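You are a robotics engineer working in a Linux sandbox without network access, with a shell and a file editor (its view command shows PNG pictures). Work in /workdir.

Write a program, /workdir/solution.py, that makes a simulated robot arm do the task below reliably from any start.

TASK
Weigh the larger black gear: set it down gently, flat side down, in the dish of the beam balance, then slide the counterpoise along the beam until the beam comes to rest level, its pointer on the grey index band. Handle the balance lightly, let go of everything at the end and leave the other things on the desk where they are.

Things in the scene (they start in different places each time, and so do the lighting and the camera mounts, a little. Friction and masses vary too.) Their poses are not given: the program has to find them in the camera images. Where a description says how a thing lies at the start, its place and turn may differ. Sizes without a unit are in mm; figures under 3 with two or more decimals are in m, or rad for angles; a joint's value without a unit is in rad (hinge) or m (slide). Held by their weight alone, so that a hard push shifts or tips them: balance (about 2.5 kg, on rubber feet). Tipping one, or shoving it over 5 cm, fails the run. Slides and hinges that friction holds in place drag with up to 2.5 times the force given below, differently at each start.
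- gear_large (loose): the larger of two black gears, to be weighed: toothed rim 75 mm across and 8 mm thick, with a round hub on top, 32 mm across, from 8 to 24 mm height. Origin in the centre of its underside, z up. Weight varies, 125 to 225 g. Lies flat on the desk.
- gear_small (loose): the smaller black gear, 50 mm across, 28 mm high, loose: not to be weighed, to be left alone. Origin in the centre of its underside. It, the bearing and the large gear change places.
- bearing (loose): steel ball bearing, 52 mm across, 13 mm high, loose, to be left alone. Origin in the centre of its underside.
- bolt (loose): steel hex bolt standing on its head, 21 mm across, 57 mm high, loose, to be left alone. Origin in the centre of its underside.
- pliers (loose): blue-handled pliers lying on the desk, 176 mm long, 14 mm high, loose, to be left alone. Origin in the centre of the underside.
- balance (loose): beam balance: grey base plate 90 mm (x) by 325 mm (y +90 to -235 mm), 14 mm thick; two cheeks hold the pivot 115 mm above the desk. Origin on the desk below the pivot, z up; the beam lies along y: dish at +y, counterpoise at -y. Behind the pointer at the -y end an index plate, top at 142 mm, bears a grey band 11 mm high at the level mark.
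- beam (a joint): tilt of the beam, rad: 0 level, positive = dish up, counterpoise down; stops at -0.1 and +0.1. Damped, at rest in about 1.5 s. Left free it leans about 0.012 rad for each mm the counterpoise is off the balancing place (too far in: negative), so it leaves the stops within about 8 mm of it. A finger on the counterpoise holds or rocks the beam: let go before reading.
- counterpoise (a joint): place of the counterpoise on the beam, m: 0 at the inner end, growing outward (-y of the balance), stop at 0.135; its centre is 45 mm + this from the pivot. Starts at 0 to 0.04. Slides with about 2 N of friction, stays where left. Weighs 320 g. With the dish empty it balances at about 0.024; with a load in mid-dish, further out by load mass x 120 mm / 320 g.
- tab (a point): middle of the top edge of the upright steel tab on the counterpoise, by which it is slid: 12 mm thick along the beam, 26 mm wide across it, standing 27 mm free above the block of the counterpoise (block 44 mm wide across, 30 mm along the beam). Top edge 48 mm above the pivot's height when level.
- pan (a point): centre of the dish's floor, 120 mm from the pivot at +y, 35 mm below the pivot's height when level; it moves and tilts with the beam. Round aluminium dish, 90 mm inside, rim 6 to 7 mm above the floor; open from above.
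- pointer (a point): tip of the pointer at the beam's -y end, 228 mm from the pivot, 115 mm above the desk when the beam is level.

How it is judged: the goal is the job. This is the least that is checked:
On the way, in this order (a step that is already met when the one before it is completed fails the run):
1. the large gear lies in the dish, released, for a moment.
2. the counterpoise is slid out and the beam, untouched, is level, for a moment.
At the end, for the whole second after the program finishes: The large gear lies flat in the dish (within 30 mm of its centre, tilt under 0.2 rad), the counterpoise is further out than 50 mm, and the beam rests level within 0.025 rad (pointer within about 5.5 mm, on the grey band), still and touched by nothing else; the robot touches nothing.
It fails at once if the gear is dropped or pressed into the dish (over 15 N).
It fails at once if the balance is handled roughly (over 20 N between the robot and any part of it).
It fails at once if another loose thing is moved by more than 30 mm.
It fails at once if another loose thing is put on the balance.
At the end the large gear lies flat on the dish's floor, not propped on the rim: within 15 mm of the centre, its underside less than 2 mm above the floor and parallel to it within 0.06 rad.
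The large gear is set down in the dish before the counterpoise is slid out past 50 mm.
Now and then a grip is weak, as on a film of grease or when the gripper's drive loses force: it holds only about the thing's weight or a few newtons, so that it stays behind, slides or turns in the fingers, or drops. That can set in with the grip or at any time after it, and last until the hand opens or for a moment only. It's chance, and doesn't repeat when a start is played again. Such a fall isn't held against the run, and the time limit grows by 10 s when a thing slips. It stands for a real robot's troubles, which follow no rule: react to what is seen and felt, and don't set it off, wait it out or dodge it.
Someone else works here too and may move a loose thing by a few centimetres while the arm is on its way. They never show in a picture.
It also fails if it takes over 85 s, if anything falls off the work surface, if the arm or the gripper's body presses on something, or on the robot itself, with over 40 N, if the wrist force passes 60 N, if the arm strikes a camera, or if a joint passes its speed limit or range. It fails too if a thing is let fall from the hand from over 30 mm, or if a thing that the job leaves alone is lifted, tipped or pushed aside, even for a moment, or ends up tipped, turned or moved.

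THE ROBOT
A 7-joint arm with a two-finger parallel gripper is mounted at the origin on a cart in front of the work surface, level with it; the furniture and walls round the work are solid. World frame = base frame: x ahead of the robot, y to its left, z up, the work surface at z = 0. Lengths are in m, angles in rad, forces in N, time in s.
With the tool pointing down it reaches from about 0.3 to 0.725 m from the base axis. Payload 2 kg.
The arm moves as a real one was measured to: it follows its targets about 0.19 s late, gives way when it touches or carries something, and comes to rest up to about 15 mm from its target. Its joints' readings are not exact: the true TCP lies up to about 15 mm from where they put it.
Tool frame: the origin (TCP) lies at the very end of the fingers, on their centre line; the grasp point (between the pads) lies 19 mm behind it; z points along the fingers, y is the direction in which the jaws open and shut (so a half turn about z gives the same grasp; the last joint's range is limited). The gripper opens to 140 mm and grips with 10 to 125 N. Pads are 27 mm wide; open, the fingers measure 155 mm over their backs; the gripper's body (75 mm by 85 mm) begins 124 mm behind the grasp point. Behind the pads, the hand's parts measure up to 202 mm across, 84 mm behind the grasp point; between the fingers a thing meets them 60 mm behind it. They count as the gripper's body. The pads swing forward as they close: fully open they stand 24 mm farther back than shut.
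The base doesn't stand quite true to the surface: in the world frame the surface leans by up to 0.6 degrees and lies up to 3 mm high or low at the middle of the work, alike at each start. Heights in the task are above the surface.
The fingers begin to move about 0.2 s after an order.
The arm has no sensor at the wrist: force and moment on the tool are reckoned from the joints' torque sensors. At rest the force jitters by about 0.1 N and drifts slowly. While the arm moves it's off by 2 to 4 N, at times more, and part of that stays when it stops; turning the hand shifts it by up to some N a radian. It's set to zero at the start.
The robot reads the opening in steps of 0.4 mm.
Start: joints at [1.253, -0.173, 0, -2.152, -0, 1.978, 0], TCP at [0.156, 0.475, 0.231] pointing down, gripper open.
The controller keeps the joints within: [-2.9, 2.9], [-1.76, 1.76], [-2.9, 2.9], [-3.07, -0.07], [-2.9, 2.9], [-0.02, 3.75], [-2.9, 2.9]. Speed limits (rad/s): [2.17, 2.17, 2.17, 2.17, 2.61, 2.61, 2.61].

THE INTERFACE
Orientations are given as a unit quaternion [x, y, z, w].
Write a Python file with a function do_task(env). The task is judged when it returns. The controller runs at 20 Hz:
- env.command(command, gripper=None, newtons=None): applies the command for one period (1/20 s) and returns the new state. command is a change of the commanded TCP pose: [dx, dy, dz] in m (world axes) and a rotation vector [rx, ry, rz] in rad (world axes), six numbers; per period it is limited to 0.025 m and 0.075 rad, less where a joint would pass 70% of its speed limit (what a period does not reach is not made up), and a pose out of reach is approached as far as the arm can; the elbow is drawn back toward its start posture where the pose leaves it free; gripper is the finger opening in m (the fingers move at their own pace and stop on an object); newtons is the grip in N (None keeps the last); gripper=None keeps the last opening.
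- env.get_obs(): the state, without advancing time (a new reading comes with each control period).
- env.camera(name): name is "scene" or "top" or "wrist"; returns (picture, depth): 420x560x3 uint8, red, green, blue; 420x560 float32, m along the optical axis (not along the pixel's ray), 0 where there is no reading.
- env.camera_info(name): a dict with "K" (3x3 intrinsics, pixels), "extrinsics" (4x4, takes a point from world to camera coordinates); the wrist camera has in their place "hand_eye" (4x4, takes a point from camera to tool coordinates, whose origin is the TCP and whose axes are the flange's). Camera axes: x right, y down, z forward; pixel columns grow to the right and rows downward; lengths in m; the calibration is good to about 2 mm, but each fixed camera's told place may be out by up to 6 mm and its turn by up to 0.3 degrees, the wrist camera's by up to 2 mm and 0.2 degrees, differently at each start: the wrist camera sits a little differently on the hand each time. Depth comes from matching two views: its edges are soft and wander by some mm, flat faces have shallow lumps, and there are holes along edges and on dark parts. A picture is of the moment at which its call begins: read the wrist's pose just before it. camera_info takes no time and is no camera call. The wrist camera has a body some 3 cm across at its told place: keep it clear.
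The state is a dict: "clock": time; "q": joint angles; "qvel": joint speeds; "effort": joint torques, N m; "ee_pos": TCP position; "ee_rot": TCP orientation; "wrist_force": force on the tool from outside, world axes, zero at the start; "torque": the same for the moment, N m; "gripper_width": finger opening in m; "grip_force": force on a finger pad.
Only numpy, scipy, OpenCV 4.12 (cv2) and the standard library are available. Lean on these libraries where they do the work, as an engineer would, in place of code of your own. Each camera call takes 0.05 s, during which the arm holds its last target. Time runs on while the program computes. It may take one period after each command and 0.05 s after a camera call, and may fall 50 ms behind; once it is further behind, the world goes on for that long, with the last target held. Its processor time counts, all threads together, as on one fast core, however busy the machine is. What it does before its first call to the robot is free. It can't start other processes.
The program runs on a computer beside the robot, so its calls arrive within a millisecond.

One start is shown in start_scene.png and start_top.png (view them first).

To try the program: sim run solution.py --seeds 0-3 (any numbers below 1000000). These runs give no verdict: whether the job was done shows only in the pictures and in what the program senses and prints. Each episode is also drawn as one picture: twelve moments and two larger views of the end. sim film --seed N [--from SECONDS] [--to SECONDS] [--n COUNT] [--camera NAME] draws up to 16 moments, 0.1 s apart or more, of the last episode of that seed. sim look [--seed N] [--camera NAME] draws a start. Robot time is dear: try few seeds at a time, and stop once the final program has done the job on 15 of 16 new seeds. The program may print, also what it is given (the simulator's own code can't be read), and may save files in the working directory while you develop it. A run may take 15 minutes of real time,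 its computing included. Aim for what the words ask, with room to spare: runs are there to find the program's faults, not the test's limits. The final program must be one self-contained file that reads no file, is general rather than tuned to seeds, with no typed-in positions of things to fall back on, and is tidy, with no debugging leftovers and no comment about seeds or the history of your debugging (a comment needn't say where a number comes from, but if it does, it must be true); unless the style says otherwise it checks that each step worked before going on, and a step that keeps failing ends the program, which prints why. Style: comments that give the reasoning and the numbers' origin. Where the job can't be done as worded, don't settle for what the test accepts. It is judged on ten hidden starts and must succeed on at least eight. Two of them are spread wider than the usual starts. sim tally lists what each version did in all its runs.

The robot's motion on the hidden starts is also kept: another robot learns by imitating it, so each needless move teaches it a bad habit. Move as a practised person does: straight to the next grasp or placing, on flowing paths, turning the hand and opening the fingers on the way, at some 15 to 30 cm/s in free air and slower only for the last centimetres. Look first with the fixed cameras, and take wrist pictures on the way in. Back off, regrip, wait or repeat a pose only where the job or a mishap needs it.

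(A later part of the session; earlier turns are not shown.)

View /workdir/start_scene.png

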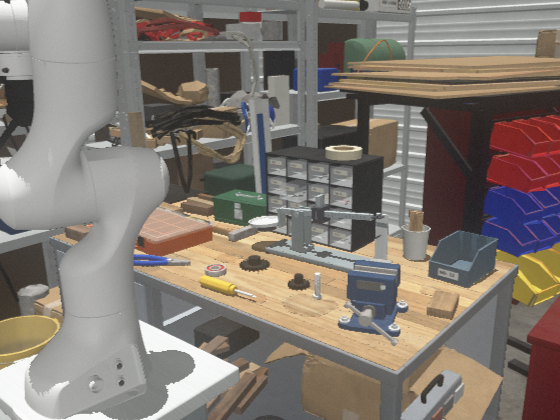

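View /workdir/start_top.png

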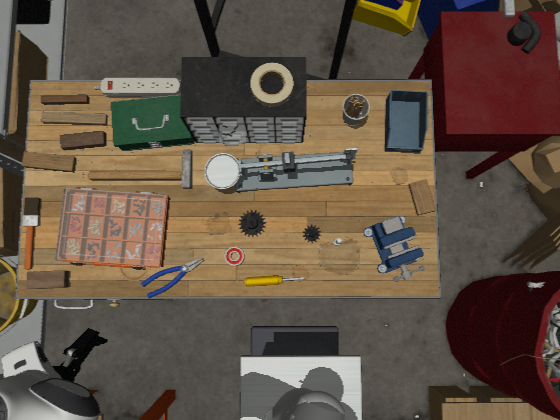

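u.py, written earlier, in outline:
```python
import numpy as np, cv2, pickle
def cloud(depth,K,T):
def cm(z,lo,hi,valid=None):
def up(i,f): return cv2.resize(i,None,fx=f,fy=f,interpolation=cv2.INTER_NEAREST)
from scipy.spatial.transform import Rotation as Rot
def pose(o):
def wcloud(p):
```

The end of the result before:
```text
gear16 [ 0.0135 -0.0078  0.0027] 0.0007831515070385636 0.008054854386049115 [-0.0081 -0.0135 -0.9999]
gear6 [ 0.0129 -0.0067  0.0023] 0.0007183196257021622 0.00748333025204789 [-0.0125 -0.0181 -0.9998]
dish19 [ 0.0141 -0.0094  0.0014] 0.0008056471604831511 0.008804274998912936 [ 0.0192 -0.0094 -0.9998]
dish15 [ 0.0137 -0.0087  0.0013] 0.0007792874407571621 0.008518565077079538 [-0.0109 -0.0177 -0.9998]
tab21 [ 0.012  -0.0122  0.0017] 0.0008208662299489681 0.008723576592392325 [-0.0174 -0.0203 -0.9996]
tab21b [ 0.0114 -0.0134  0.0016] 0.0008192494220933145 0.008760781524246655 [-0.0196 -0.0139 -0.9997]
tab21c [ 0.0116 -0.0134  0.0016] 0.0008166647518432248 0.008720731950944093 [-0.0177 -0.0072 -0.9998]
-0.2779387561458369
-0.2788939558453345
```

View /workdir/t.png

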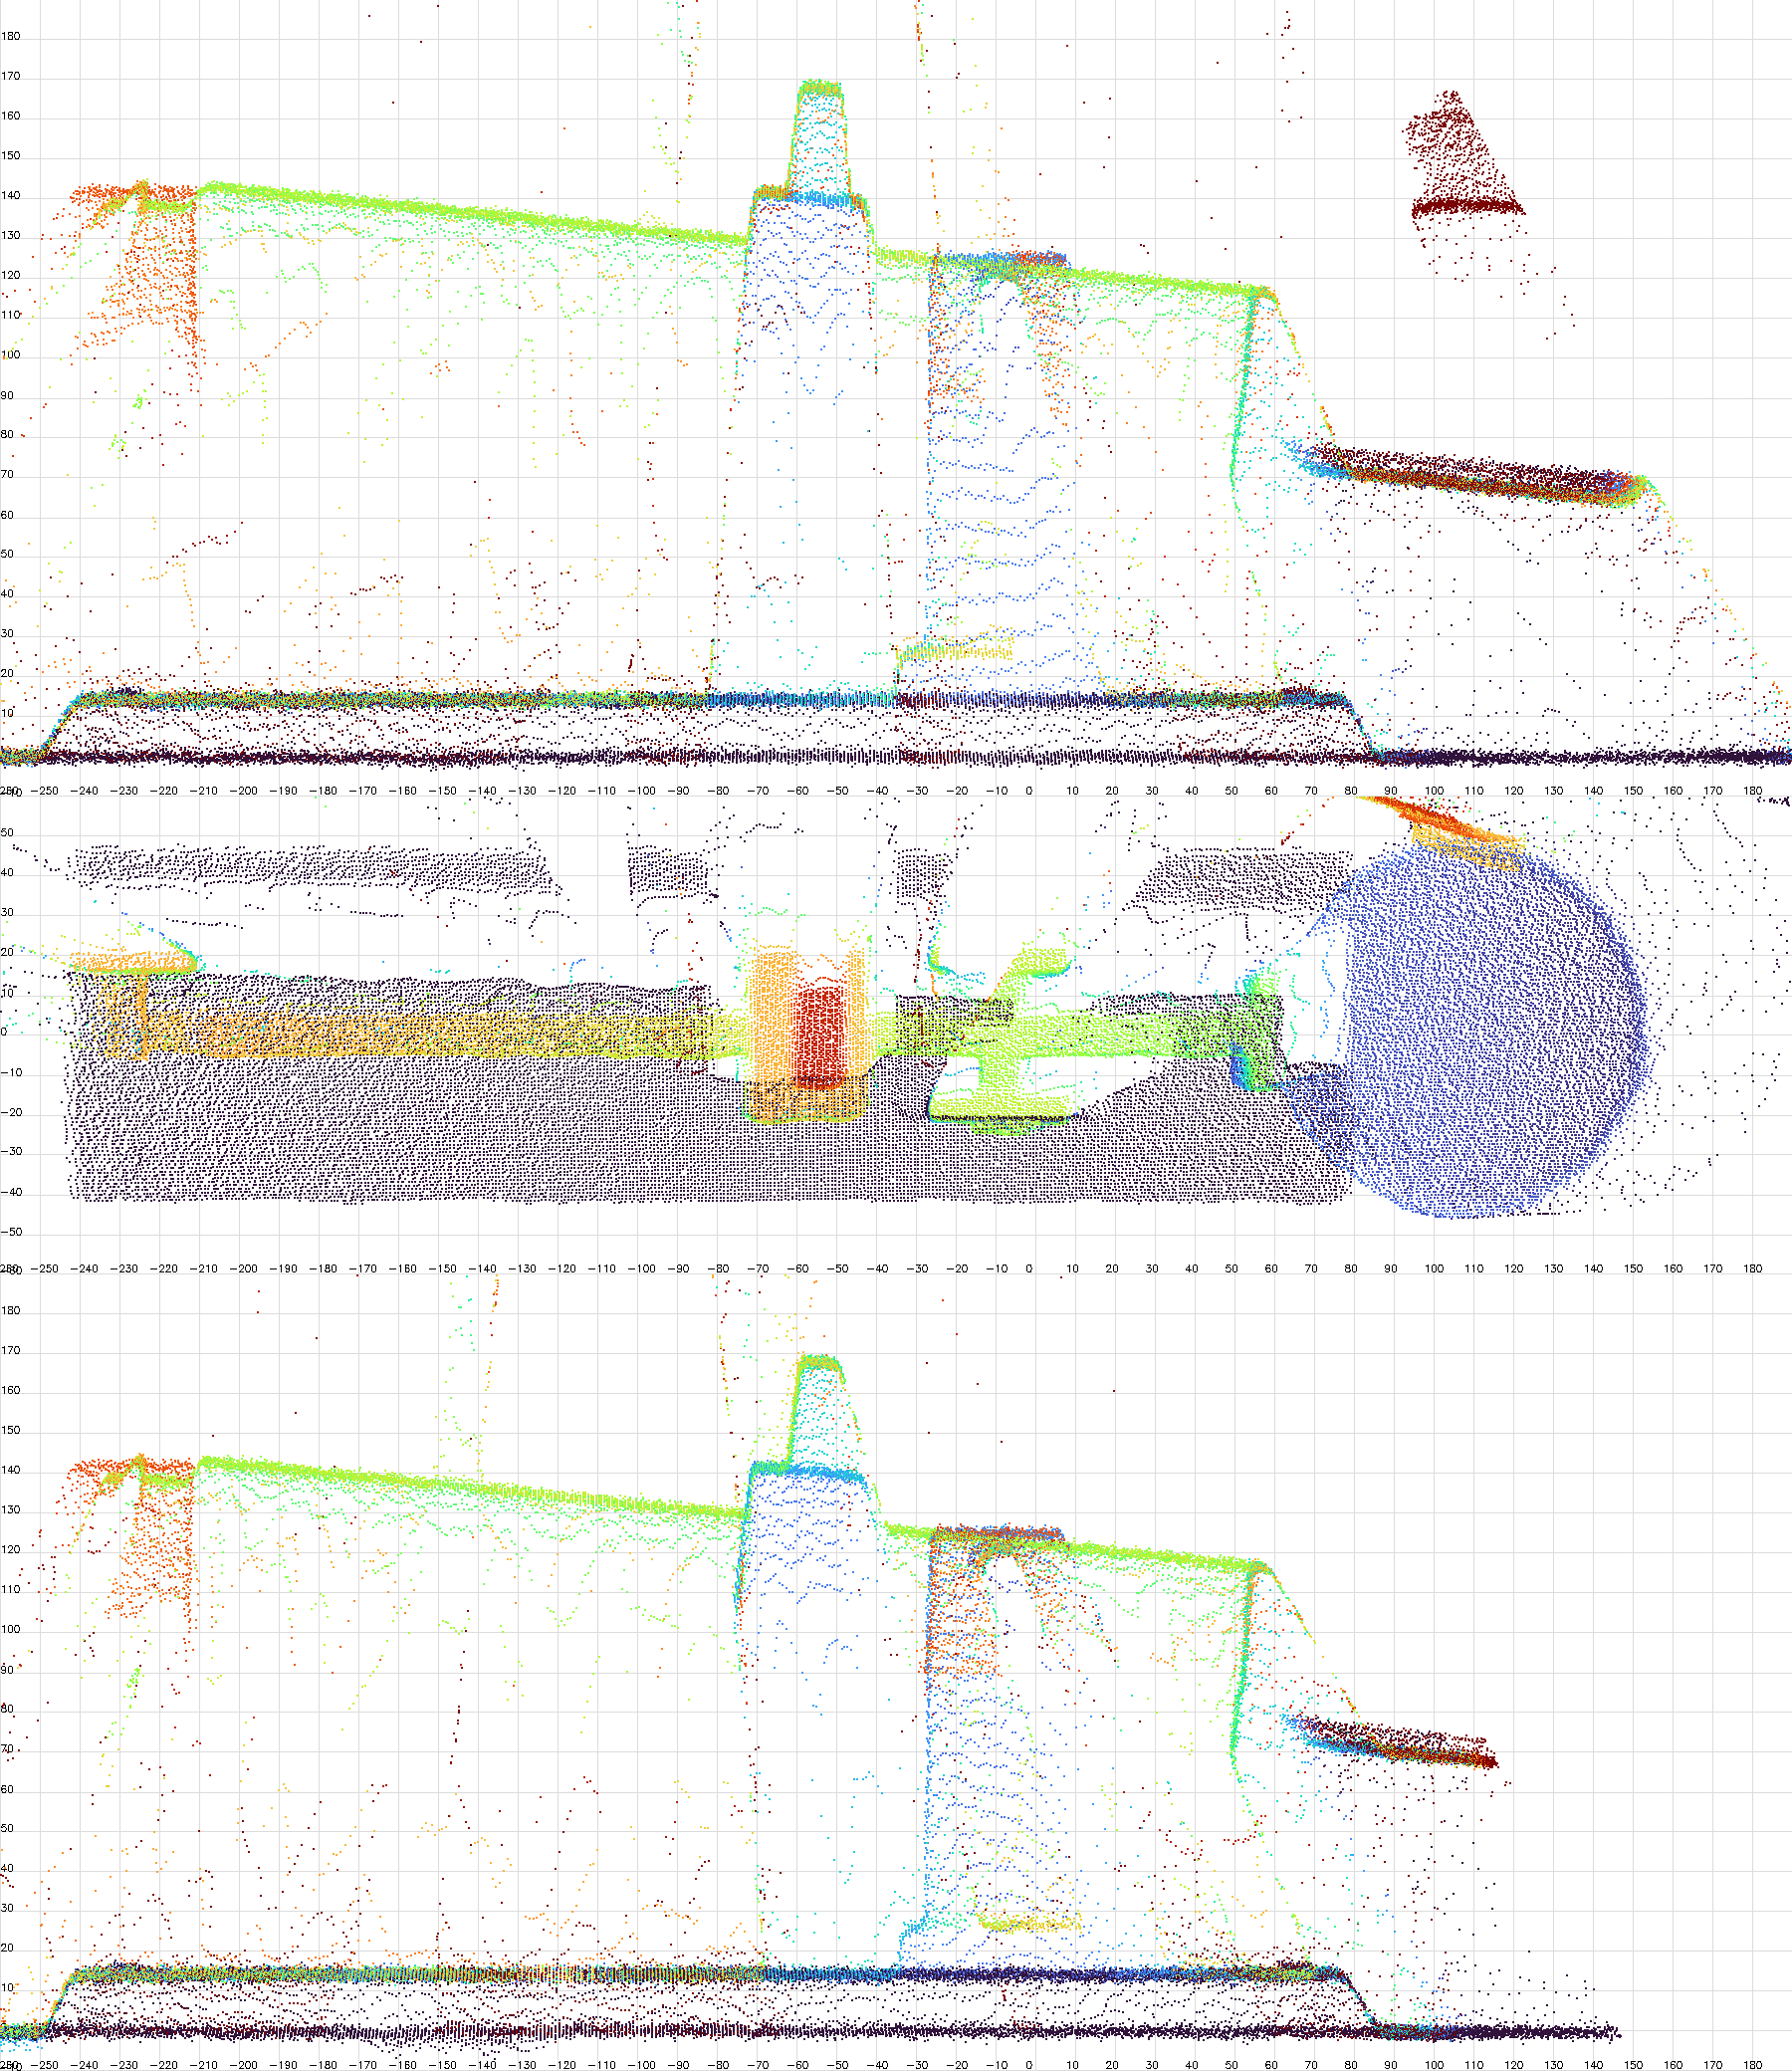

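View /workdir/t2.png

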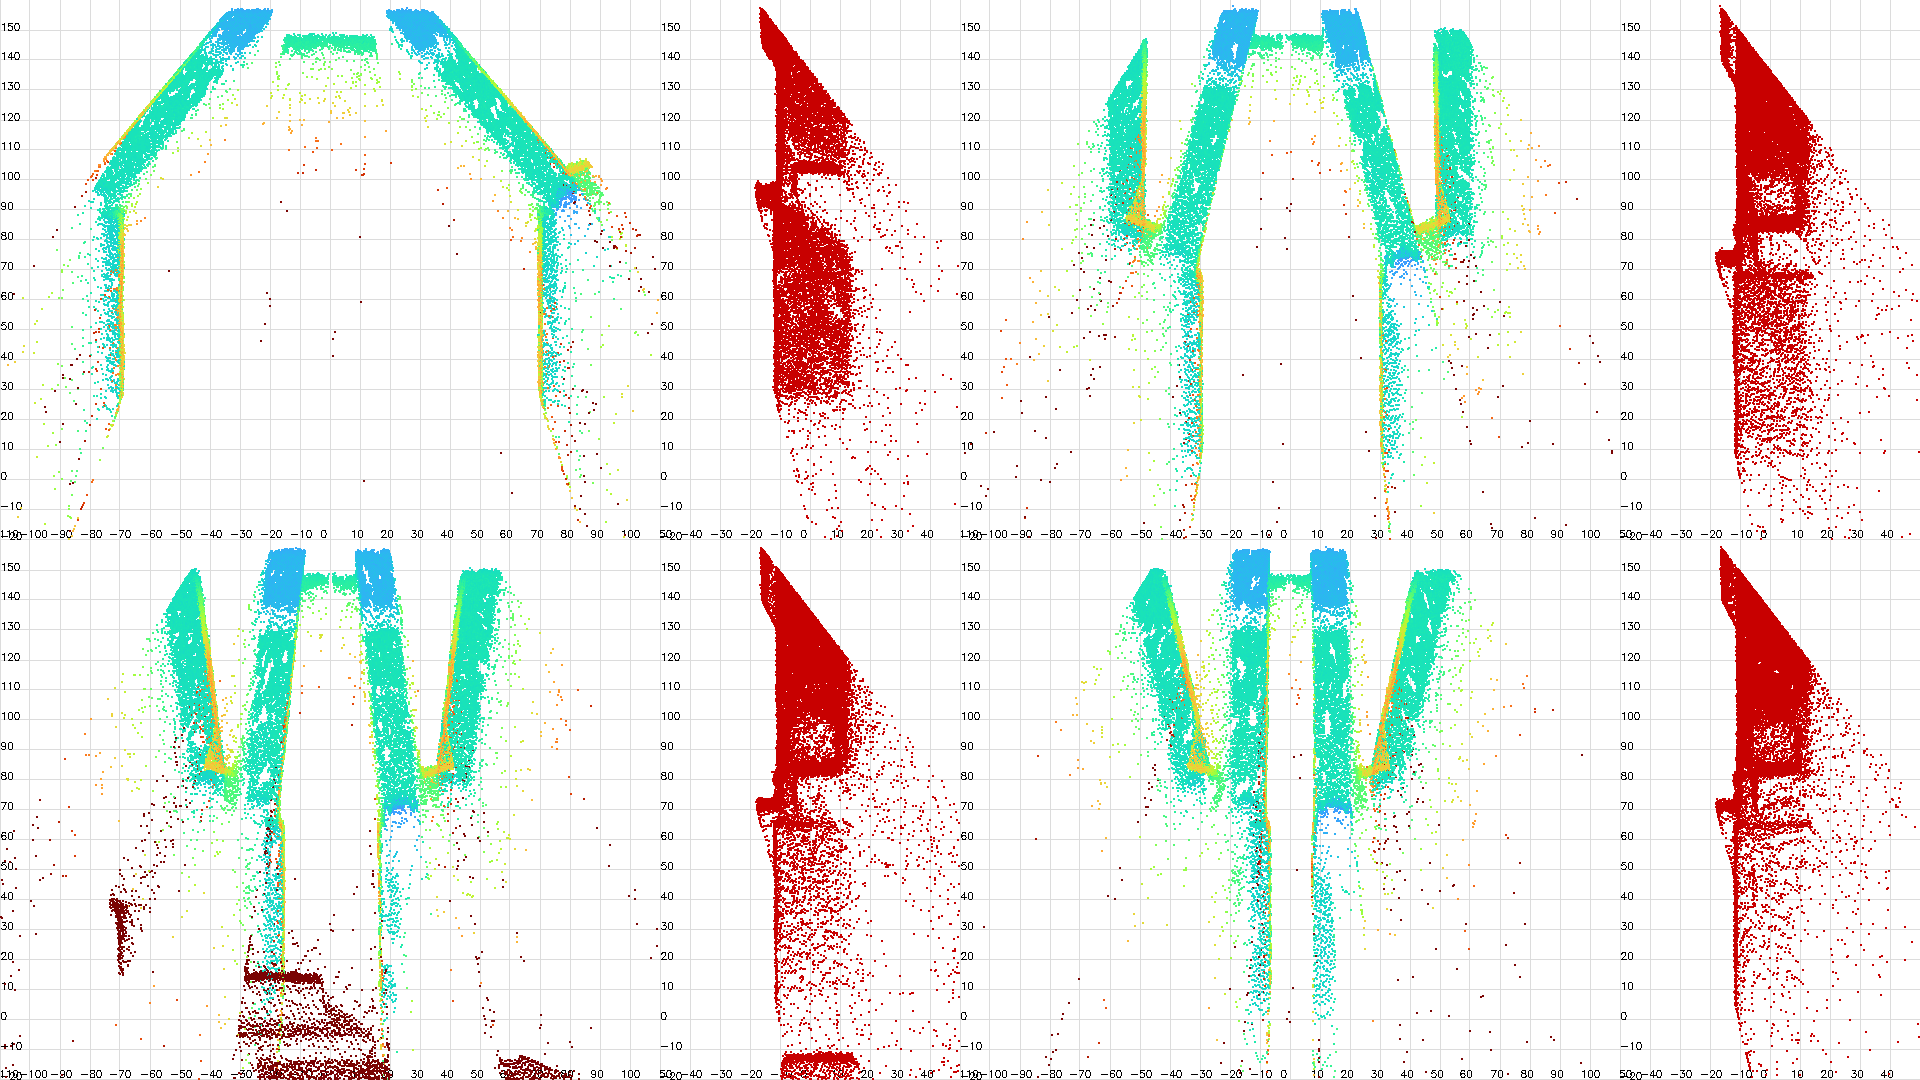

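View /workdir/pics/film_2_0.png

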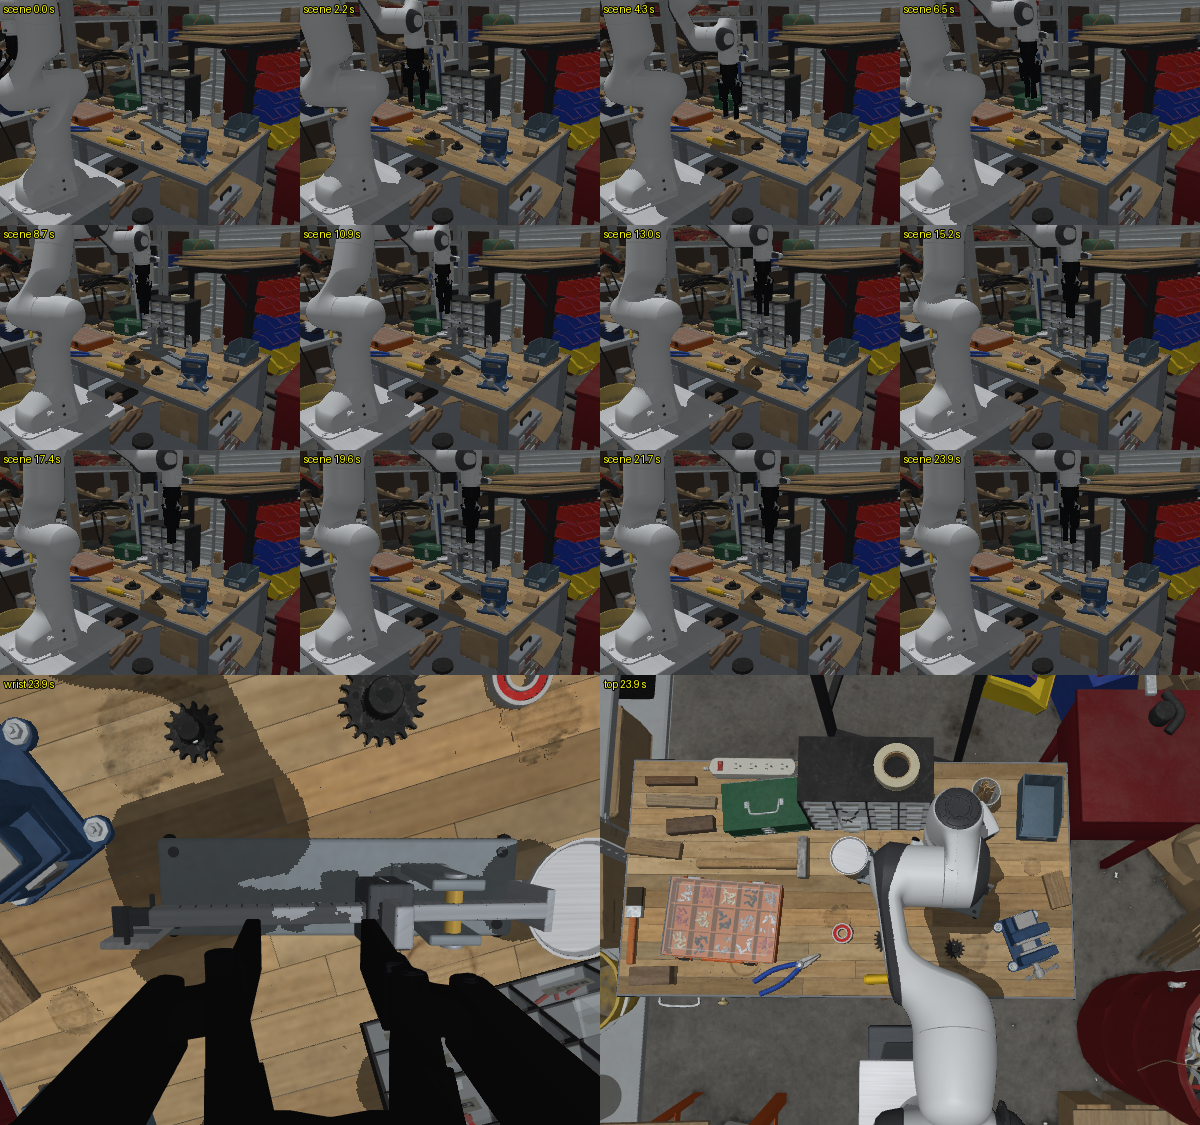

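```bash
cd /workdir; cat > p_head.py <<'E'
"""Weigh the large gear on the beam balance.

1. The overhead camera finds the gear and the balance; wrist pictures taken on the way in
   refine both. They are read in the frame of the arm's own joint readings, so the up to
   15 mm by which those are wrong drops out.
2. The gear is taken by its hub, brought to the dish low and from the front, and lowered
   until the dish rests on its stop and carries it.
3. The counterpoise is pushed along by its tab, which stands loosely between the jaws. After
   each push the jaws open and the wrist camera reads the tilt of the free beam, which tells
   how far to push next.

Units are m, rad, N and s. Sizes come from the task sheet unless marked "measured", which
means read off wrist camera depth pictures or the arm's own readings during development.
"""
from collections import deque

import cv2
import numpy as np
from scipy.interpolate import BSpline
from scipy.optimize import least_squares
from scipy.spatial.transform import Rotation

cv2.setNumThreads(1)            # processor time of all threads counts against the clock

PERIOD = 0.05
UP = np.array([0.0, 0.0, 1.0])

# Gear, in its own frame (origin in the centre of the underside).
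GEAR_RADIUS, RIM_TOP = 0.0375, 0.008
HUB_RADIUS, HUB_TOP = 0.016, 0.024
TEETH_MEAN_RADIUS = 0.034       # measured: mean radius of the toothed outline

# Balance frame: origin on the desk below the pivot, dish at +y.
PIVOT_HEIGHT, BEAM_STOP = 0.115, 0.1
PLATE_TOP = 0.014
CHEEK_TOP = 0.125               # measured
# Beam frame: origin at the pivot, tilting with the beam.
BEAM_TOP, BEAM_HALF_WIDTH = 0.008, 0.006    # measured
PAN = np.array([0.0, 0.120, -0.035])
DISH_OUTER_RADIUS = 0.0475      # measured
DISH_RIM = 0.007
TAB_TOP, BLOCK_TOP, TAB_HALF_THICKNESS = 0.048, 0.021, 0.006
INNER_END = 0.045               # pivot to counterpoise when its place is 0


class Failure(Exception):
    """A step could not be done; the message says why."""


# ---------------------------------------------------------------------------- geometry

def frame(rotation, origin):
    pose = np.eye(4)
    pose[:3, :3], pose[:3, 3] = rotation.as_matrix(), origin
    return pose


def out_of(pose, points):
    """Points given in the frame `pose`, expressed in its parent."""
    return np.asarray(points) @ pose[:3, :3].T + pose[:3, 3]


def into(pose, points):
    """Points given in the parent, expressed in the frame `pose`."""
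    return (np.asarray(points) - pose[:3, 3]) @ pose[:3, :3]


def about(axis, angle):
    return Rotation.from_euler(axis, angle)


def leaning(normal):
    """The smallest rotation that takes the z axis to `normal`."""
    return Rotation.align_vectors([normal], [UP])[0]


def angle_between(a, b):
    return float(np.arccos(np.clip(a @ b, -1.0, 1.0)))


def box_distance(points, centre, half):
    """Signed distance of points from an axis-parallel box of any dimension."""
    over = np.abs(points - centre) - half
    return np.linalg.norm(np.maximum(over, 0), axis=-1) + np.minimum(over.max(axis=-1), 0)


def fit_linear(inputs, values, inliers, floor):
    """Fit values = inputs . slope + offset, shedding outliers. Returns (coefficients, inliers)."""
    design = np.column_stack([inputs, np.ones(len(values))])
    for _ in range(5):
        coefficients = np.linalg.lstsq(design[inliers], values[inliers], rcond=None)[0]
        miss = np.abs(values - design @ coefficients)
        inliers = miss < max(floor, 3.0 * np.median(miss[inliers]))     # about 2 sigma
    return coefficients, inliers


def grow(mask, size):
    return cv2.dilate(mask.astype(np.uint8), np.ones((size, size), np.uint8)) > 0


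# ---------------------------------------------------------------------------- pictures

class View:
    """One picture as 3-D points, together with the desk plane that it shows."""

    def __init__(self, picture, depth, info, state):
        on_wrist = "hand_eye" in info
        step = 2 if on_wrist else 1     # half resolution is still about 1 mm a pixel up close
        self.time = state["clock"]
        self.tool = frame(Rotation.from_quat(state["ee_rot"]), state["ee_pos"])
        camera = self.tool @ info["hand_eye"] if on_wrist else np.linalg.inv(info["extrinsics"])

        depth = np.where(depth > 0, depth, cv2.medianBlur(depth, 5))[::step, ::step]
        rows, columns = np.indices(depth.shape) * step
        k = info["K"]
        rays = np.stack([(columns - k[0, 2]) / k[0, 0], (rows - k[1, 2]) / k[1, 1],
                         np.ones(depth.shape)], axis=-1)
        self.points = out_of(camera, rays * depth[..., None])
        self.valid = depth > 0
        if on_wrist:
            # Leave out the fingers: 27 mm wide with 19 mm knuckles (measured), plus a margin.
            x, y, z = np.moveaxis(into(self.tool, self.points), -1, 0)
            beside_gap = (np.abs(y) > state["gripper_width"] / 2 - 0.003) | (z < -0.06)
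            slim = (np.abs(y) < state["gripper_width"] / 2 + 0.011) | (z < -0.06)
            fingers = self.valid & beside_gap & slim & (np.abs(x) < 0.024) & (z < 0.002)
            self.valid &= ~grow(fingers, 3)
        # Soft edges leave points hanging in the air; they show as big steps between pixels.
        jump = cv2.morphologyEx(depth, cv2.MORPH_GRADIENT, np.ones((3, 3), np.uint8))
        self.solid = self.valid & (jump < 0.04 * depth)

        x, y, z = np.moveaxis(self.points, -1, 0)
        low = self.solid & (np.abs(z) < 0.03) & (x > 0.33) & (x < 0.8) & (np.abs(y) < 0.5)
        sample = self.points[low][::7]
        if len(sample) < 200:
            raise Failure("the desk is not in the picture")
        level = np.percentile(sample[:, 2], 35)     # things lie on the desk, never under it
        (sx, sy, z0), _ = fit_linear(sample[:, :2], sample[:, 2],
                                     np.abs(sample[:, 2] - level) < 0.007, 0.0015)
        normal = np.array([-sx, -sy, 1.0])
        self.desk = frame(leaning(normal / np.linalg.norm(normal)), [0, 0, z0])
        self.level = into(self.desk, self.points)

        # Black means far darker than the wood and, unlike wood in shadow, not brown.
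        red, _, blue = np.moveaxis(picture[::step, ::step].astype(np.float32), -1, 0)
        wood = np.percentile(red[low], 75)
        self.black = (np.maximum(red, blue) < 0.5 * wood) & (np.abs(red - blue) < 0.25 * red + 6)

    def outline(self, height, low, high):
        """Pixels where a face lying between two heights ends and the ground drops away."""
        face = (self.valid & (height > low) & (height < high)).astype(np.uint8)
        face = cv2.morphologyEx(face, cv2.MORPH_OPEN, np.ones((2, 2), np.uint8), anchor=(0, 0))
        return (face > 0) & (height > low) & (height < high) & grow(self.valid & (height <= low), 3)
E
cat > a2.py <<'E'
from u import *
log,pics=pickle.load(open('d/ex1.pk','rb'))
W={p['tag']:p for p in pics if p['n']=='wrist'}
out=[]
for t,sl in (('gear6',np.s_[160:300,220:370]),('tab21',np.s_[130:270,240:390]),('tab21b',np.s_[130:270,320:470]),('tab21c',np.s_[130:270,320:470])):
    p=W[t];z=wcloud(p)[...,2];im=up(p['im'][sl][...,::-1],4).copy()
    if t=='gear6': im=np.clip(im*2.5,0,255).astype(np.uint8)
    lo,hi=(0,.04) if t=='gear6' else (.1,.19)
    d=up(cm(z,lo,hi,p['d']>0)[sl],4)
    e=cv2.Canny(cv2.resize(p['im'][sl],None,fx=4,fy=4,interpolation=cv2.INTER_CUBIC),20,50)
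    d[e>0]=255
    out.append(np.vstack([im,d]))
cv2.imwrite('t.png',np.hstack(out))
E
python3 a2.py
```

View /workdir/t.png

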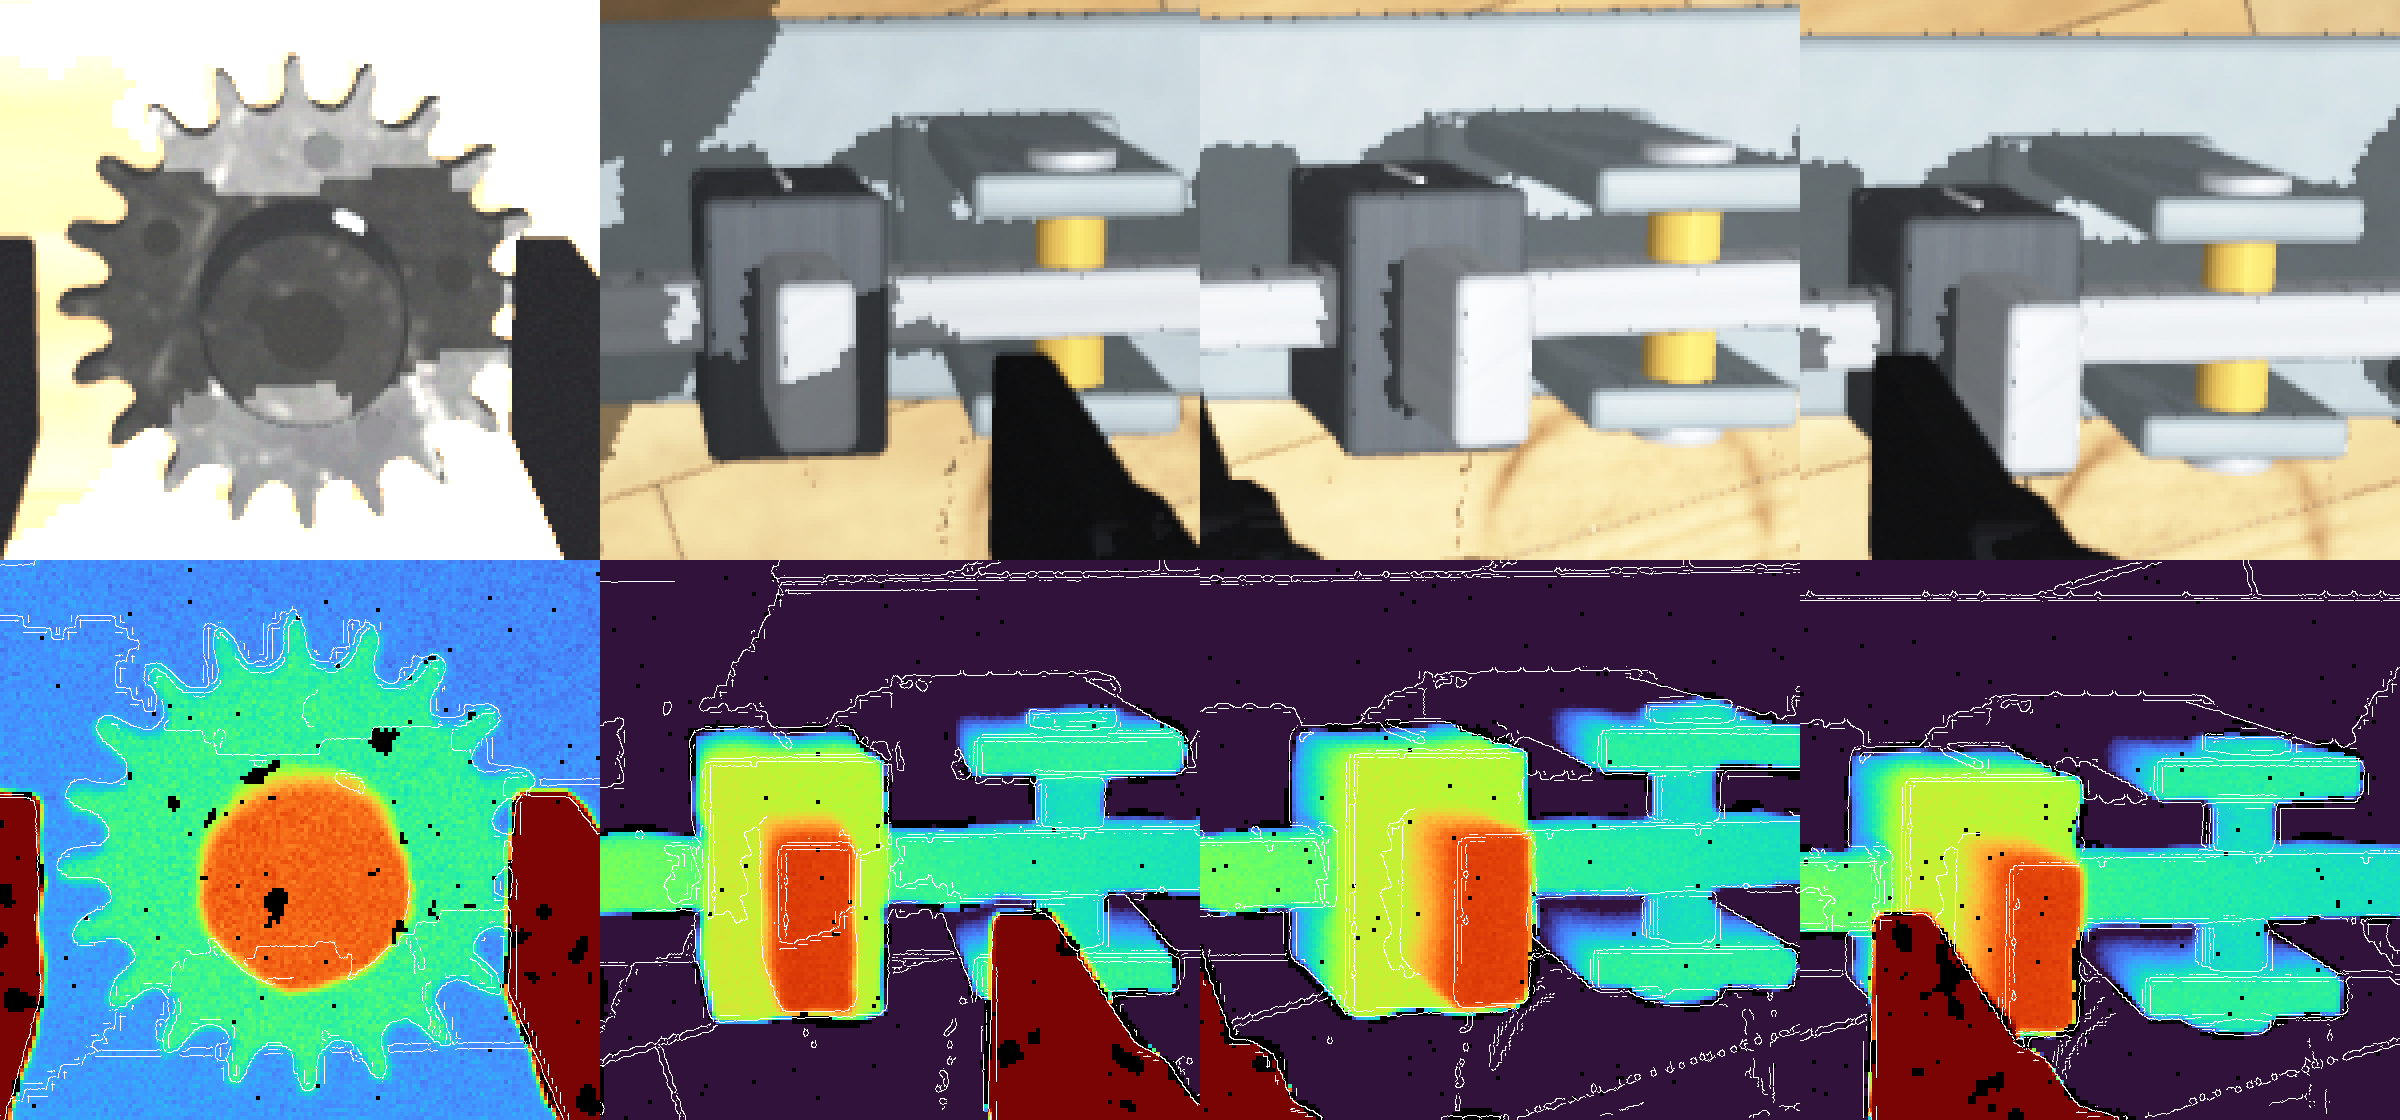

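```bash
cd /workdir; python3 - <<'E'
s=open('p_head.py').read()
a=s.index('    def outline(self')
s=s[:a]+'''    def outline(self, height, low, high):
        """Pixels at which a face lying between two heights ends and the ground drops away."""
        face = self.valid & (height > low) & (height < high)
        inner = cv2.erode(face.astype(np.uint8), np.ones((3, 3), np.uint8))   # sheds soft edges
        return face & grow(inner, 3) & grow(self.valid & (height <= low), 3)


class HeightMap:
    """A view seen from straight above, in square cells on the desk."""

    CELL = 0.003
    CORNER = np.array([0.28, -0.45])    # the part of the desk within the arm's reach
    SHAPE = (180, 320)

    def __init__(self, view):
        points = view.level[view.solid]
        i, j, inside = self.cells(points[:, :2])
        order = np.flatnonzero(inside)
        order = order[np.argsort(points[order, 2])]         # the highest point is written last
        self.height = np.full(self.SHAPE, np.nan, np.float32)
        self.height[i[order], j[order]] = points[order, 2]
        self.black = np.zeros(self.SHAPE, bool)
        self.black[i[order], j[order]] = view.black[view.solid][order]
        self.seen = np.isfinite(self.height)

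    def cells(self, xy):
        i, j = np.moveaxis(np.rint((xy - self.CORNER) / self.CELL).astype(int), -1, 0)
        inside = (i >= 0) & (i < self.SHAPE[0]) & (j >= 0) & (j < self.SHAPE[1])
        return i * inside, j * inside, inside

    def at(self, xy):
        i, j, inside = self.cells(xy)
        return np.where(inside, self.height[i, j], np.nan)

    def places(self):
        return np.moveaxis(np.indices(self.SHAPE), 0, -1) * self.CELL + self.CORNER

    def ring_mean(self, values, inner, outer):
        """For every cell, the mean of `values` over a ring round it; NaN if under 30% was seen."""
        reach = int(outer / self.CELL)
        radius = np.hypot(*np.mgrid[-reach:reach + 1, -reach:reach + 1]) * self.CELL
        ring = ((radius >= inner) & (radius <= outer)).astype(np.float32)
        total = cv2.filter2D(np.where(self.seen, values, 0).astype(np.float32), -1, ring)
        count = cv2.filter2D(self.seen.astype(np.float32), -1, ring)
        return np.where(count > 0.3 * ring.sum(), total / np.maximum(count, 1), np.nan)


# ---------------------------------------------------------------------------- the gear

def spot_gear(view):
    """Rough pose of the large gear, or None: a black disc of its size with a raised hub."""
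    grid = HeightMap(view)
    # The ring from 22 to 31 mm is solid on the large gear and mostly desk on the small one.
    core = grid.ring_mean(grid.black, 0.0, 0.020)
    rim = grid.ring_mean(grid.black, 0.022, 0.031)
    around = grid.ring_mean(grid.black, 0.039, 0.048)
    hub_height = grid.ring_mean(grid.height, 0.0, 0.013)
    rim_height = grid.ring_mean(grid.height, 0.021, 0.030)
    rise = hub_height - rim_height                          # 16 mm when it stands upright
    possible = (core > 0.7) & (rim > 0.7) & (rise > 0.007) & (rise < 0.024) & (hub_height < 0.13)
    score = np.where(possible & np.isfinite(around), rim - 0.5 * around + 30 * rise, -np.inf)
    best = np.unravel_index(np.argmax(score), score.shape)
    if not np.isfinite(score[best]):
        return None
    place = np.append(grid.places()[best], rim_height[best] - RIM_TOP)
    return view.desk @ frame(Rotation.identity(), place)


def fit_gear(view, guess):
    """Exact pose of the gear from a wrist view and a guess good to some mm, or None."""
    pose = guess
    for slack in (0.007, 0.003):
        points = into(pose, view.points)
        radius = np.hypot(points[..., 0], points[..., 1])
        web = points[view.solid & view.black & (radius > HUB_RADIUS + 0.004) & (radius < 0.030)
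                     & (np.abs(points[..., 2] - RIM_TOP) < slack + 0.003)]
        if len(web) < 40:
            return None
        (sx, sy, z0), _ = fit_linear(web[:, :2], web[:, 2], np.ones(len(web), bool), 0.001)
        normal = np.array([-sx, -sy, 1.0]) / np.linalg.norm([sx, sy, 1.0])
        pose = pose @ frame(leaning(normal), [0, 0, z0 - RIM_TOP])

        points = into(pose, view.points)
        radius, height = np.hypot(points[..., 0], points[..., 1]), points[..., 2]
        hub = points[view.outline(height, HUB_TOP - 0.005, HUB_TOP + 0.004)
                     & (np.abs(radius - HUB_RADIUS) < slack + 0.001), :2]
        teeth = points[view.outline(height, RIM_TOP - 0.004, RIM_TOP + 0.003)
                       & (np.abs(radius - TEETH_MEAN_RADIUS) < slack + 0.004), :2]
        if len(hub) < 10 or len(teeth) < 20:
            return None

        def miss(centre):
            # The teeth scatter by 3 mm round their circle, so they count for less.
            return np.concatenate([np.linalg.norm(hub - centre, axis=1) - HUB_RADIUS,
                                   0.4 * (np.linalg.norm(teeth - centre, axis=1) - TEETH_MEAN_RADIUS)])

        fit = least_squares(miss, np.zeros(2), loss="soft_l1", f_scale=0.001, x_scale=0.01, max_nfev=8)
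        pose = pose @ frame(Rotation.identity(), np.append(fit.x, 0.0))
    return pose if np.median(np.abs(fit.fun)) < 0.002 else None


# ---------------------------------------------------------------------------- the balance

class Balance:
    """Pose of the balance's base, tilt of its beam and place of its counterpoise."""

    def __init__(self, base, tilt=0.0, place=None):
        self.base, self.tilt, self.place = base, tilt, place

    def beam(self, tilt=None):
        return self.base @ frame(about("x", self.tilt if tilt is None else tilt), PIVOT_HEIGHT * UP)

    def yaw(self):
        return float(np.arctan2(self.base[1, 0], self.base[0, 0]))


def balance_probes():
    """Rows (x, y, lowest, highest): where the balance's top lies, at any tilt of the beam."""
    probes = []
    for angle in np.linspace(0, 2 * np.pi, 16, endpoint=False):
        c, s = np.cos(angle), np.sin(angle)
        probes += [(r * c, PAN[1] + r * s, 0.055, 0.112) for r in (0.025, 0.040)]     # dish
        if s > -0.5:
            probes.append((0.055 * c, PAN[1] + 0.055 * s, -1.0, 0.050))               # round it
    for y in np.arange(-0.22, 0.061, 0.02):
        probes += [(x, y, 0.100, 0.180) for x in (-0.003, 0.0, 0.003)]                # beam
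        probes += [(x, y, 0.008, 0.022) for x in (-0.039, 0.039)]                     # base plate
        probes += [(x, y, -1.0, 0.007) for x in (-0.051, 0.051)]                      # beside it
    for x in (-0.018, 0.018):
        probes += [(x, y, 0.115, 0.135) for y in (-0.013, -0.005, 0.005, 0.013)]      # cheeks
        probes += [(x, y, 0.008, 0.030) for y in (0.024, 0.035, 0.050)]
    for x in (-0.035, -0.025, -0.015):
        probes += [(x, -0.229, 0.008, 0.022), (x, -0.241, -1.0, 0.007)]               # plate's end
    return np.array(probes)


PROBES = balance_probes()


def best_match(grid, places, yaws, pivot_y):
    """The (x, y, yaw) of the base that best explains the height map, and its score.

    The candidates put the balance's point (0, pivot_y) on each of `places` at each of `yaws`.
    """
    best = (-np.inf, None)
    for yaw in yaws:
        turn = about("z", yaw).as_matrix()[:2, :2]
        origins = places - turn @ [0.0, pivot_y]
        height = grid.at(origins[:, None] + PROBES[:, :2] @ turn.T)
        agrees = (height > PROBES[:, 2]) & (height < PROBES[:, 3])
        score = 2 * agrees.sum(axis=1) - np.isfinite(height).sum(axis=1)    # +1, -1, unseen 0
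        if score.max() > best[0]:
            best = (score.max(), (*origins[score > score.max() - 2].mean(axis=0), yaw))
    return best[1], best[0]


def spot_balance(view, near=None):
    """Rough pose of the balance, or None. Searches the whole desk, or 6 cm round `near`."""
    grid = HeightMap(view)

    def square(reach, step):
        return np.mgrid[-reach:reach + 1e-6:step, -reach:reach + 1e-6:step].reshape(2, -1).T

    if near is None:
        raised = (grid.height > 0.055) & (grid.height < 0.112)
        dishlike = grid.ring_mean(raised, 0, 0.042) - grid.ring_mean(raised, 0.054, 0.066)
        dish = grid.places()[np.unravel_index(np.nanargmax(dishlike), grid.SHAPE)]
        places, yaws = dish + square(0.006, 0.006), np.arange(-np.pi, np.pi, 0.04)
    else:
        dish = into(view.desk, out_of(near.base, [0, PAN[1], 0]))[:2]
        places, yaws = dish + square(0.06, 0.005), near.yaw() + np.arange(-0.16, 0.17, 0.04)
    (x, y, yaw), _ = best_match(grid, places, yaws, PAN[1])
    (x, y, yaw), score = best_match(grid, [x, y] + square(0.008, 0.002),
                                    yaw + np.arange(-0.04, 0.041, 0.01), 0.0)
    if score < 0.2 * len(PROBES):
        return None
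    return Balance(view.desk @ frame(about("z", yaw), [x, y, 0]))


def beam_tilt(view, base):
    """Tilt of the beam against the desk from the points on its top face, or None."""
    points = into(base, view.points[view.solid]) - PIVOT_HEIGHT * UP
    x, y, z = points.T
    strip = ((np.abs(x) < BEAM_HALF_WIDTH) & (y > -0.195) & (y < 0.058)
             & (np.abs(z - BEAM_TOP) < 0.003 + 1.1 * BEAM_STOP * np.abs(y)))
    y, z = y[strip], z[strip]
    if len(y) < 60:
        return None
    # The top passes just over the pivot, so a vote among slopes separates it from the counterpoise.
    slopes = np.arange(-0.11, 0.111, 0.005)
    agree = np.abs(z - BEAM_TOP - slopes[:, None] * y) < 0.002
    voters = agree[np.argmax(agree.sum(axis=1))]
    if voters.sum() < 60 or np.ptp(y[voters]) < 0.06:
        return None
    (slope, _), _ = fit_linear(y, z, voters, 0.001)
    return float(np.arctan(slope))


def counterpoise_place(view, beam):
    """Place of the counterpoise from the two faces of its tab, or None."""
    points = into(beam, view.points[view.valid])
    x, y, z = points.T
    y = y[(np.abs(x) < 0.010) & (np.abs(z - TAB_TOP) < 0.003) & (y < -0.03) & (y > -0.195)]
    if len(y) < 25:
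        return None
    near, far = np.percentile(y[np.abs(y - np.median(y)) < 0.010], [8, 92])
    return -(near + far) / 2 - INNER_END if far - near > 0.007 else None


def fit_balance(view, guess):
    """Exact state of the balance from a wrist view and a guess good to some mm, or None.

    The edges of base plate, cheeks, beam and dish are laid on their outlines in the picture.
    """
    x, y, _ = into(view.desk, guess.base[:3, 3])
    params = np.array([x, y, guess.yaw()])

    def base_at(p):
        return view.desk @ frame(about("z", p[2]), [p[0], p[1], 0])

    # Signed distances from each part's edge, in the plane of its top (measured but for the plate).
    def plate(p):
        return box_distance(p[:, :2], [0, -0.0725], [0.045, 0.1625])

    def cheeks(p):
        return box_distance(np.abs(p[:, :2]), [0.0185, 0], [0.0035, 0.0175])

    def bar(p):
        return np.where((p[:, 1] > -0.195) & (p[:, 1] < 0.06), np.abs(p[:, 0]) - BEAM_HALF_WIDTH, 1.0)

    def dish(p):
        return np.hypot(p[:, 0], p[:, 1] - PAN[1]) - DISH_OUTER_RADIUS

    for slack in (0.007, 0.003):
        tilt = beam_tilt(view, base_at(params))
        if tilt is None:
            return None
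        found = Balance(base_at(params), tilt)
        edges = []
        for pose, parts in ((found.base, [(plate, PLATE_TOP - 0.004, PLATE_TOP + 0.004),
                                          (cheeks, CHEEK_TOP - 0.005, CHEEK_TOP + 0.003)]),
                            (found.beam(), [(bar, BEAM_TOP - 0.005, BEAM_TOP + 0.003),
                                            (dish, PAN[2] - 0.003, PAN[2] + DISH_RIM + 0.003)])):
            points = into(pose, view.points)
            for distance, low, high in parts:
                edge = points[view.outline(points[..., 2], low, high)]
                edge = edge[np.abs(distance(edge)) < slack]
                edges.append((distance, into(found.base, pose[:3, 3]), edge))
        if sum(len(edge) for _, _, edge in edges) < 100:
            return None

        def miss(move):
            # A small shift and turn of the base; the beam's tilt of 0.1 at most hardly alters it.
            turn = about("z", move[2]).as_matrix()
            misses = [np.clip(distance((edge - [move[0], move[1], 0]) @ turn), -0.01, 0.01)
                      for distance, _, edge in edges]
            return np.concatenate(misses + [move * [0.3, 0.3, 0.03]])   # holds what is not seen

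        fit = least_squares(miss, np.zeros(3), loss="soft_l1", f_scale=0.0007,
                            x_scale=[0.01, 0.01, 0.1], max_nfev=8)
        params = params + np.append(about("z", params[2]).apply([*fit.x[:2], 0])[:2], fit.x[2])

    found = Balance(base_at(params), beam_tilt(view, base_at(params)))
    if found.tilt is None:
        return None
    found.place = counterpoise_place(view, found.beam())
    return found
'''
s=s.replace("edges.append((distance, into(found.base, pose[:3, 3]), edge))","edges.append((distance, edge))").replace("for _, _, edge in edges","for _, edge in edges").replace("for distance, _, edge in edges","for distance, edge in edges")
open('p_head.py','w').write(s)
E
cat > a3.py <<'E'
from u import *
import p_head as S, time
log,pics=pickle.load(open('d/ex1.pk','rb'))
B=None
for p in pics:
    if p['n']=='scene' or (p['tag']=='start' and p['n']=='wrist'): continue
    t0=time.time();v=S.View(p['im'],p['d'],p['info'],p['obs']);t1=time.time()
    g=S.spot_gear(v);t2=time.time()
    f=S.fit_gear(v,g) if g is not None and p['n']=='wrist' else None;t3=time.time()
    b=S.spot_balance(v,B);t4=time.time()
    if B is None:B=b
    fb=S.fit_balance(v,b) if b and p['n']=='wrist' else None;t5=time.time()
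    print(p['n'],p['tag'],(np.diff([t0,t1,t2,t3,t4,t5])*1000).round())
    print('  gear',None if g is None else g[:3,3],None if f is None else (f[:3,3],S.into(v.desk,f[:3,3])[2],f[:3,2]-v.desk[:3,2]))
    print('  bal',b and (b.base[:3,3],b.yaw()),fb and (fb.base[:3,3],round(fb.yaw(),4),round(fb.tilt,4),fb.place))
E
OMP_NUM_THREADS=1 OPENBLAS_NUM_THREADS=1 python3 a3.py
```

```text
top start [37. 32.  0. 36.  0.]
  gear [0.448  0.09   0.0056] None
  bal (array([0.6163, 0.0764, 0.0052]), -0.2815964426623218) None
wrist gear16 [ 8. 25. 11. 23.  0.]
  gear [0.457  0.087  0.0085] (array([0.4568, 0.0867, 0.0079]), np.float64(-0.0003428806843953297), array([-0.0028, -0.003 , -0.    ]))
  bal None None
wrist gear6 [ 7. 24. 11. 24.  0.]
  gear [0.457  0.087  0.0081] (array([0.4562, 0.0888, 0.0073]), np.float64(-0.00024234656391267713), array([0.0037, 0.0006, 0.    ]))
  bal None None
wrist dish19 [ 7. 24.  1. 24. 18.]
  gear [0.6002 0.0186 0.0638] None
  bal (array([0.6259, 0.0712, 0.0095]), -0.2715521196061568) (array([0.6259, 0.0707, 0.0095]), -0.2771, -0.0982, np.float64(0.002326104666755119))
top dish [22. 32.  0. 32.  0.]
  gear [0.448  0.09   0.0072] None
  bal (array([0.6163, 0.0744, 0.0054]), -0.31160372773638084) None
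wrist dish15 [ 8. 27.  1. 31. 26.]
  gear [0.5975 0.0303 0.0451] None
  bal (array([0.6253, 0.0714, 0.0092]), -0.28156238013842927) (array([0.6256, 0.0718, 0.0092]), -0.2762, -0.099, None)
wrist tab21 [10. 27. 10. 24. 20.]
  gear [0.457  0.081  0.0066] (array([0.4541, 0.0819, 0.0063]), np.float64(0.00011777847939397181), array([ 0.0161, -0.0062,  0.0001]))
  bal (array([0.6223, 0.0694, 0.0084]), -0.28153515269300367) (array([0.6224, 0.0702, 0.0084]), -0.2788, -0.0998, np.float64(0.006017381493746185))
wrist tab21b [ 7. 24. 10. 23. 21.]
  gear [0.457  0.081  0.0059] (array([0.4526, 0.0803, 0.0053]), np.float64(-0.0004766468383620775), array([-0.0086, -0.0038, -0.0001]))
  bal (array([0.6193, 0.0674, 0.0078]), -0.27152542740470526) (array([0.6212, 0.0703, 0.0078]), -0.2762, -0.0993, np.float64(0.00680400170176667))
wrist tab21c [ 7. 25. 10. 23. 21.]
  gear [0.454  0.081  0.0061] (array([0.4528, 0.0806, 0.0055]), np.float64(-0.00026000428868488203), array([-0.0003, -0.002 ,  0.    ]))
  bal (array([0.6173, 0.0674, 0.0078]), -0.2615237242615819) (array([0.6212, 0.0704, 0.0078]), -0.2746, -0.1002, np.float64(0.006771815362763653))
```

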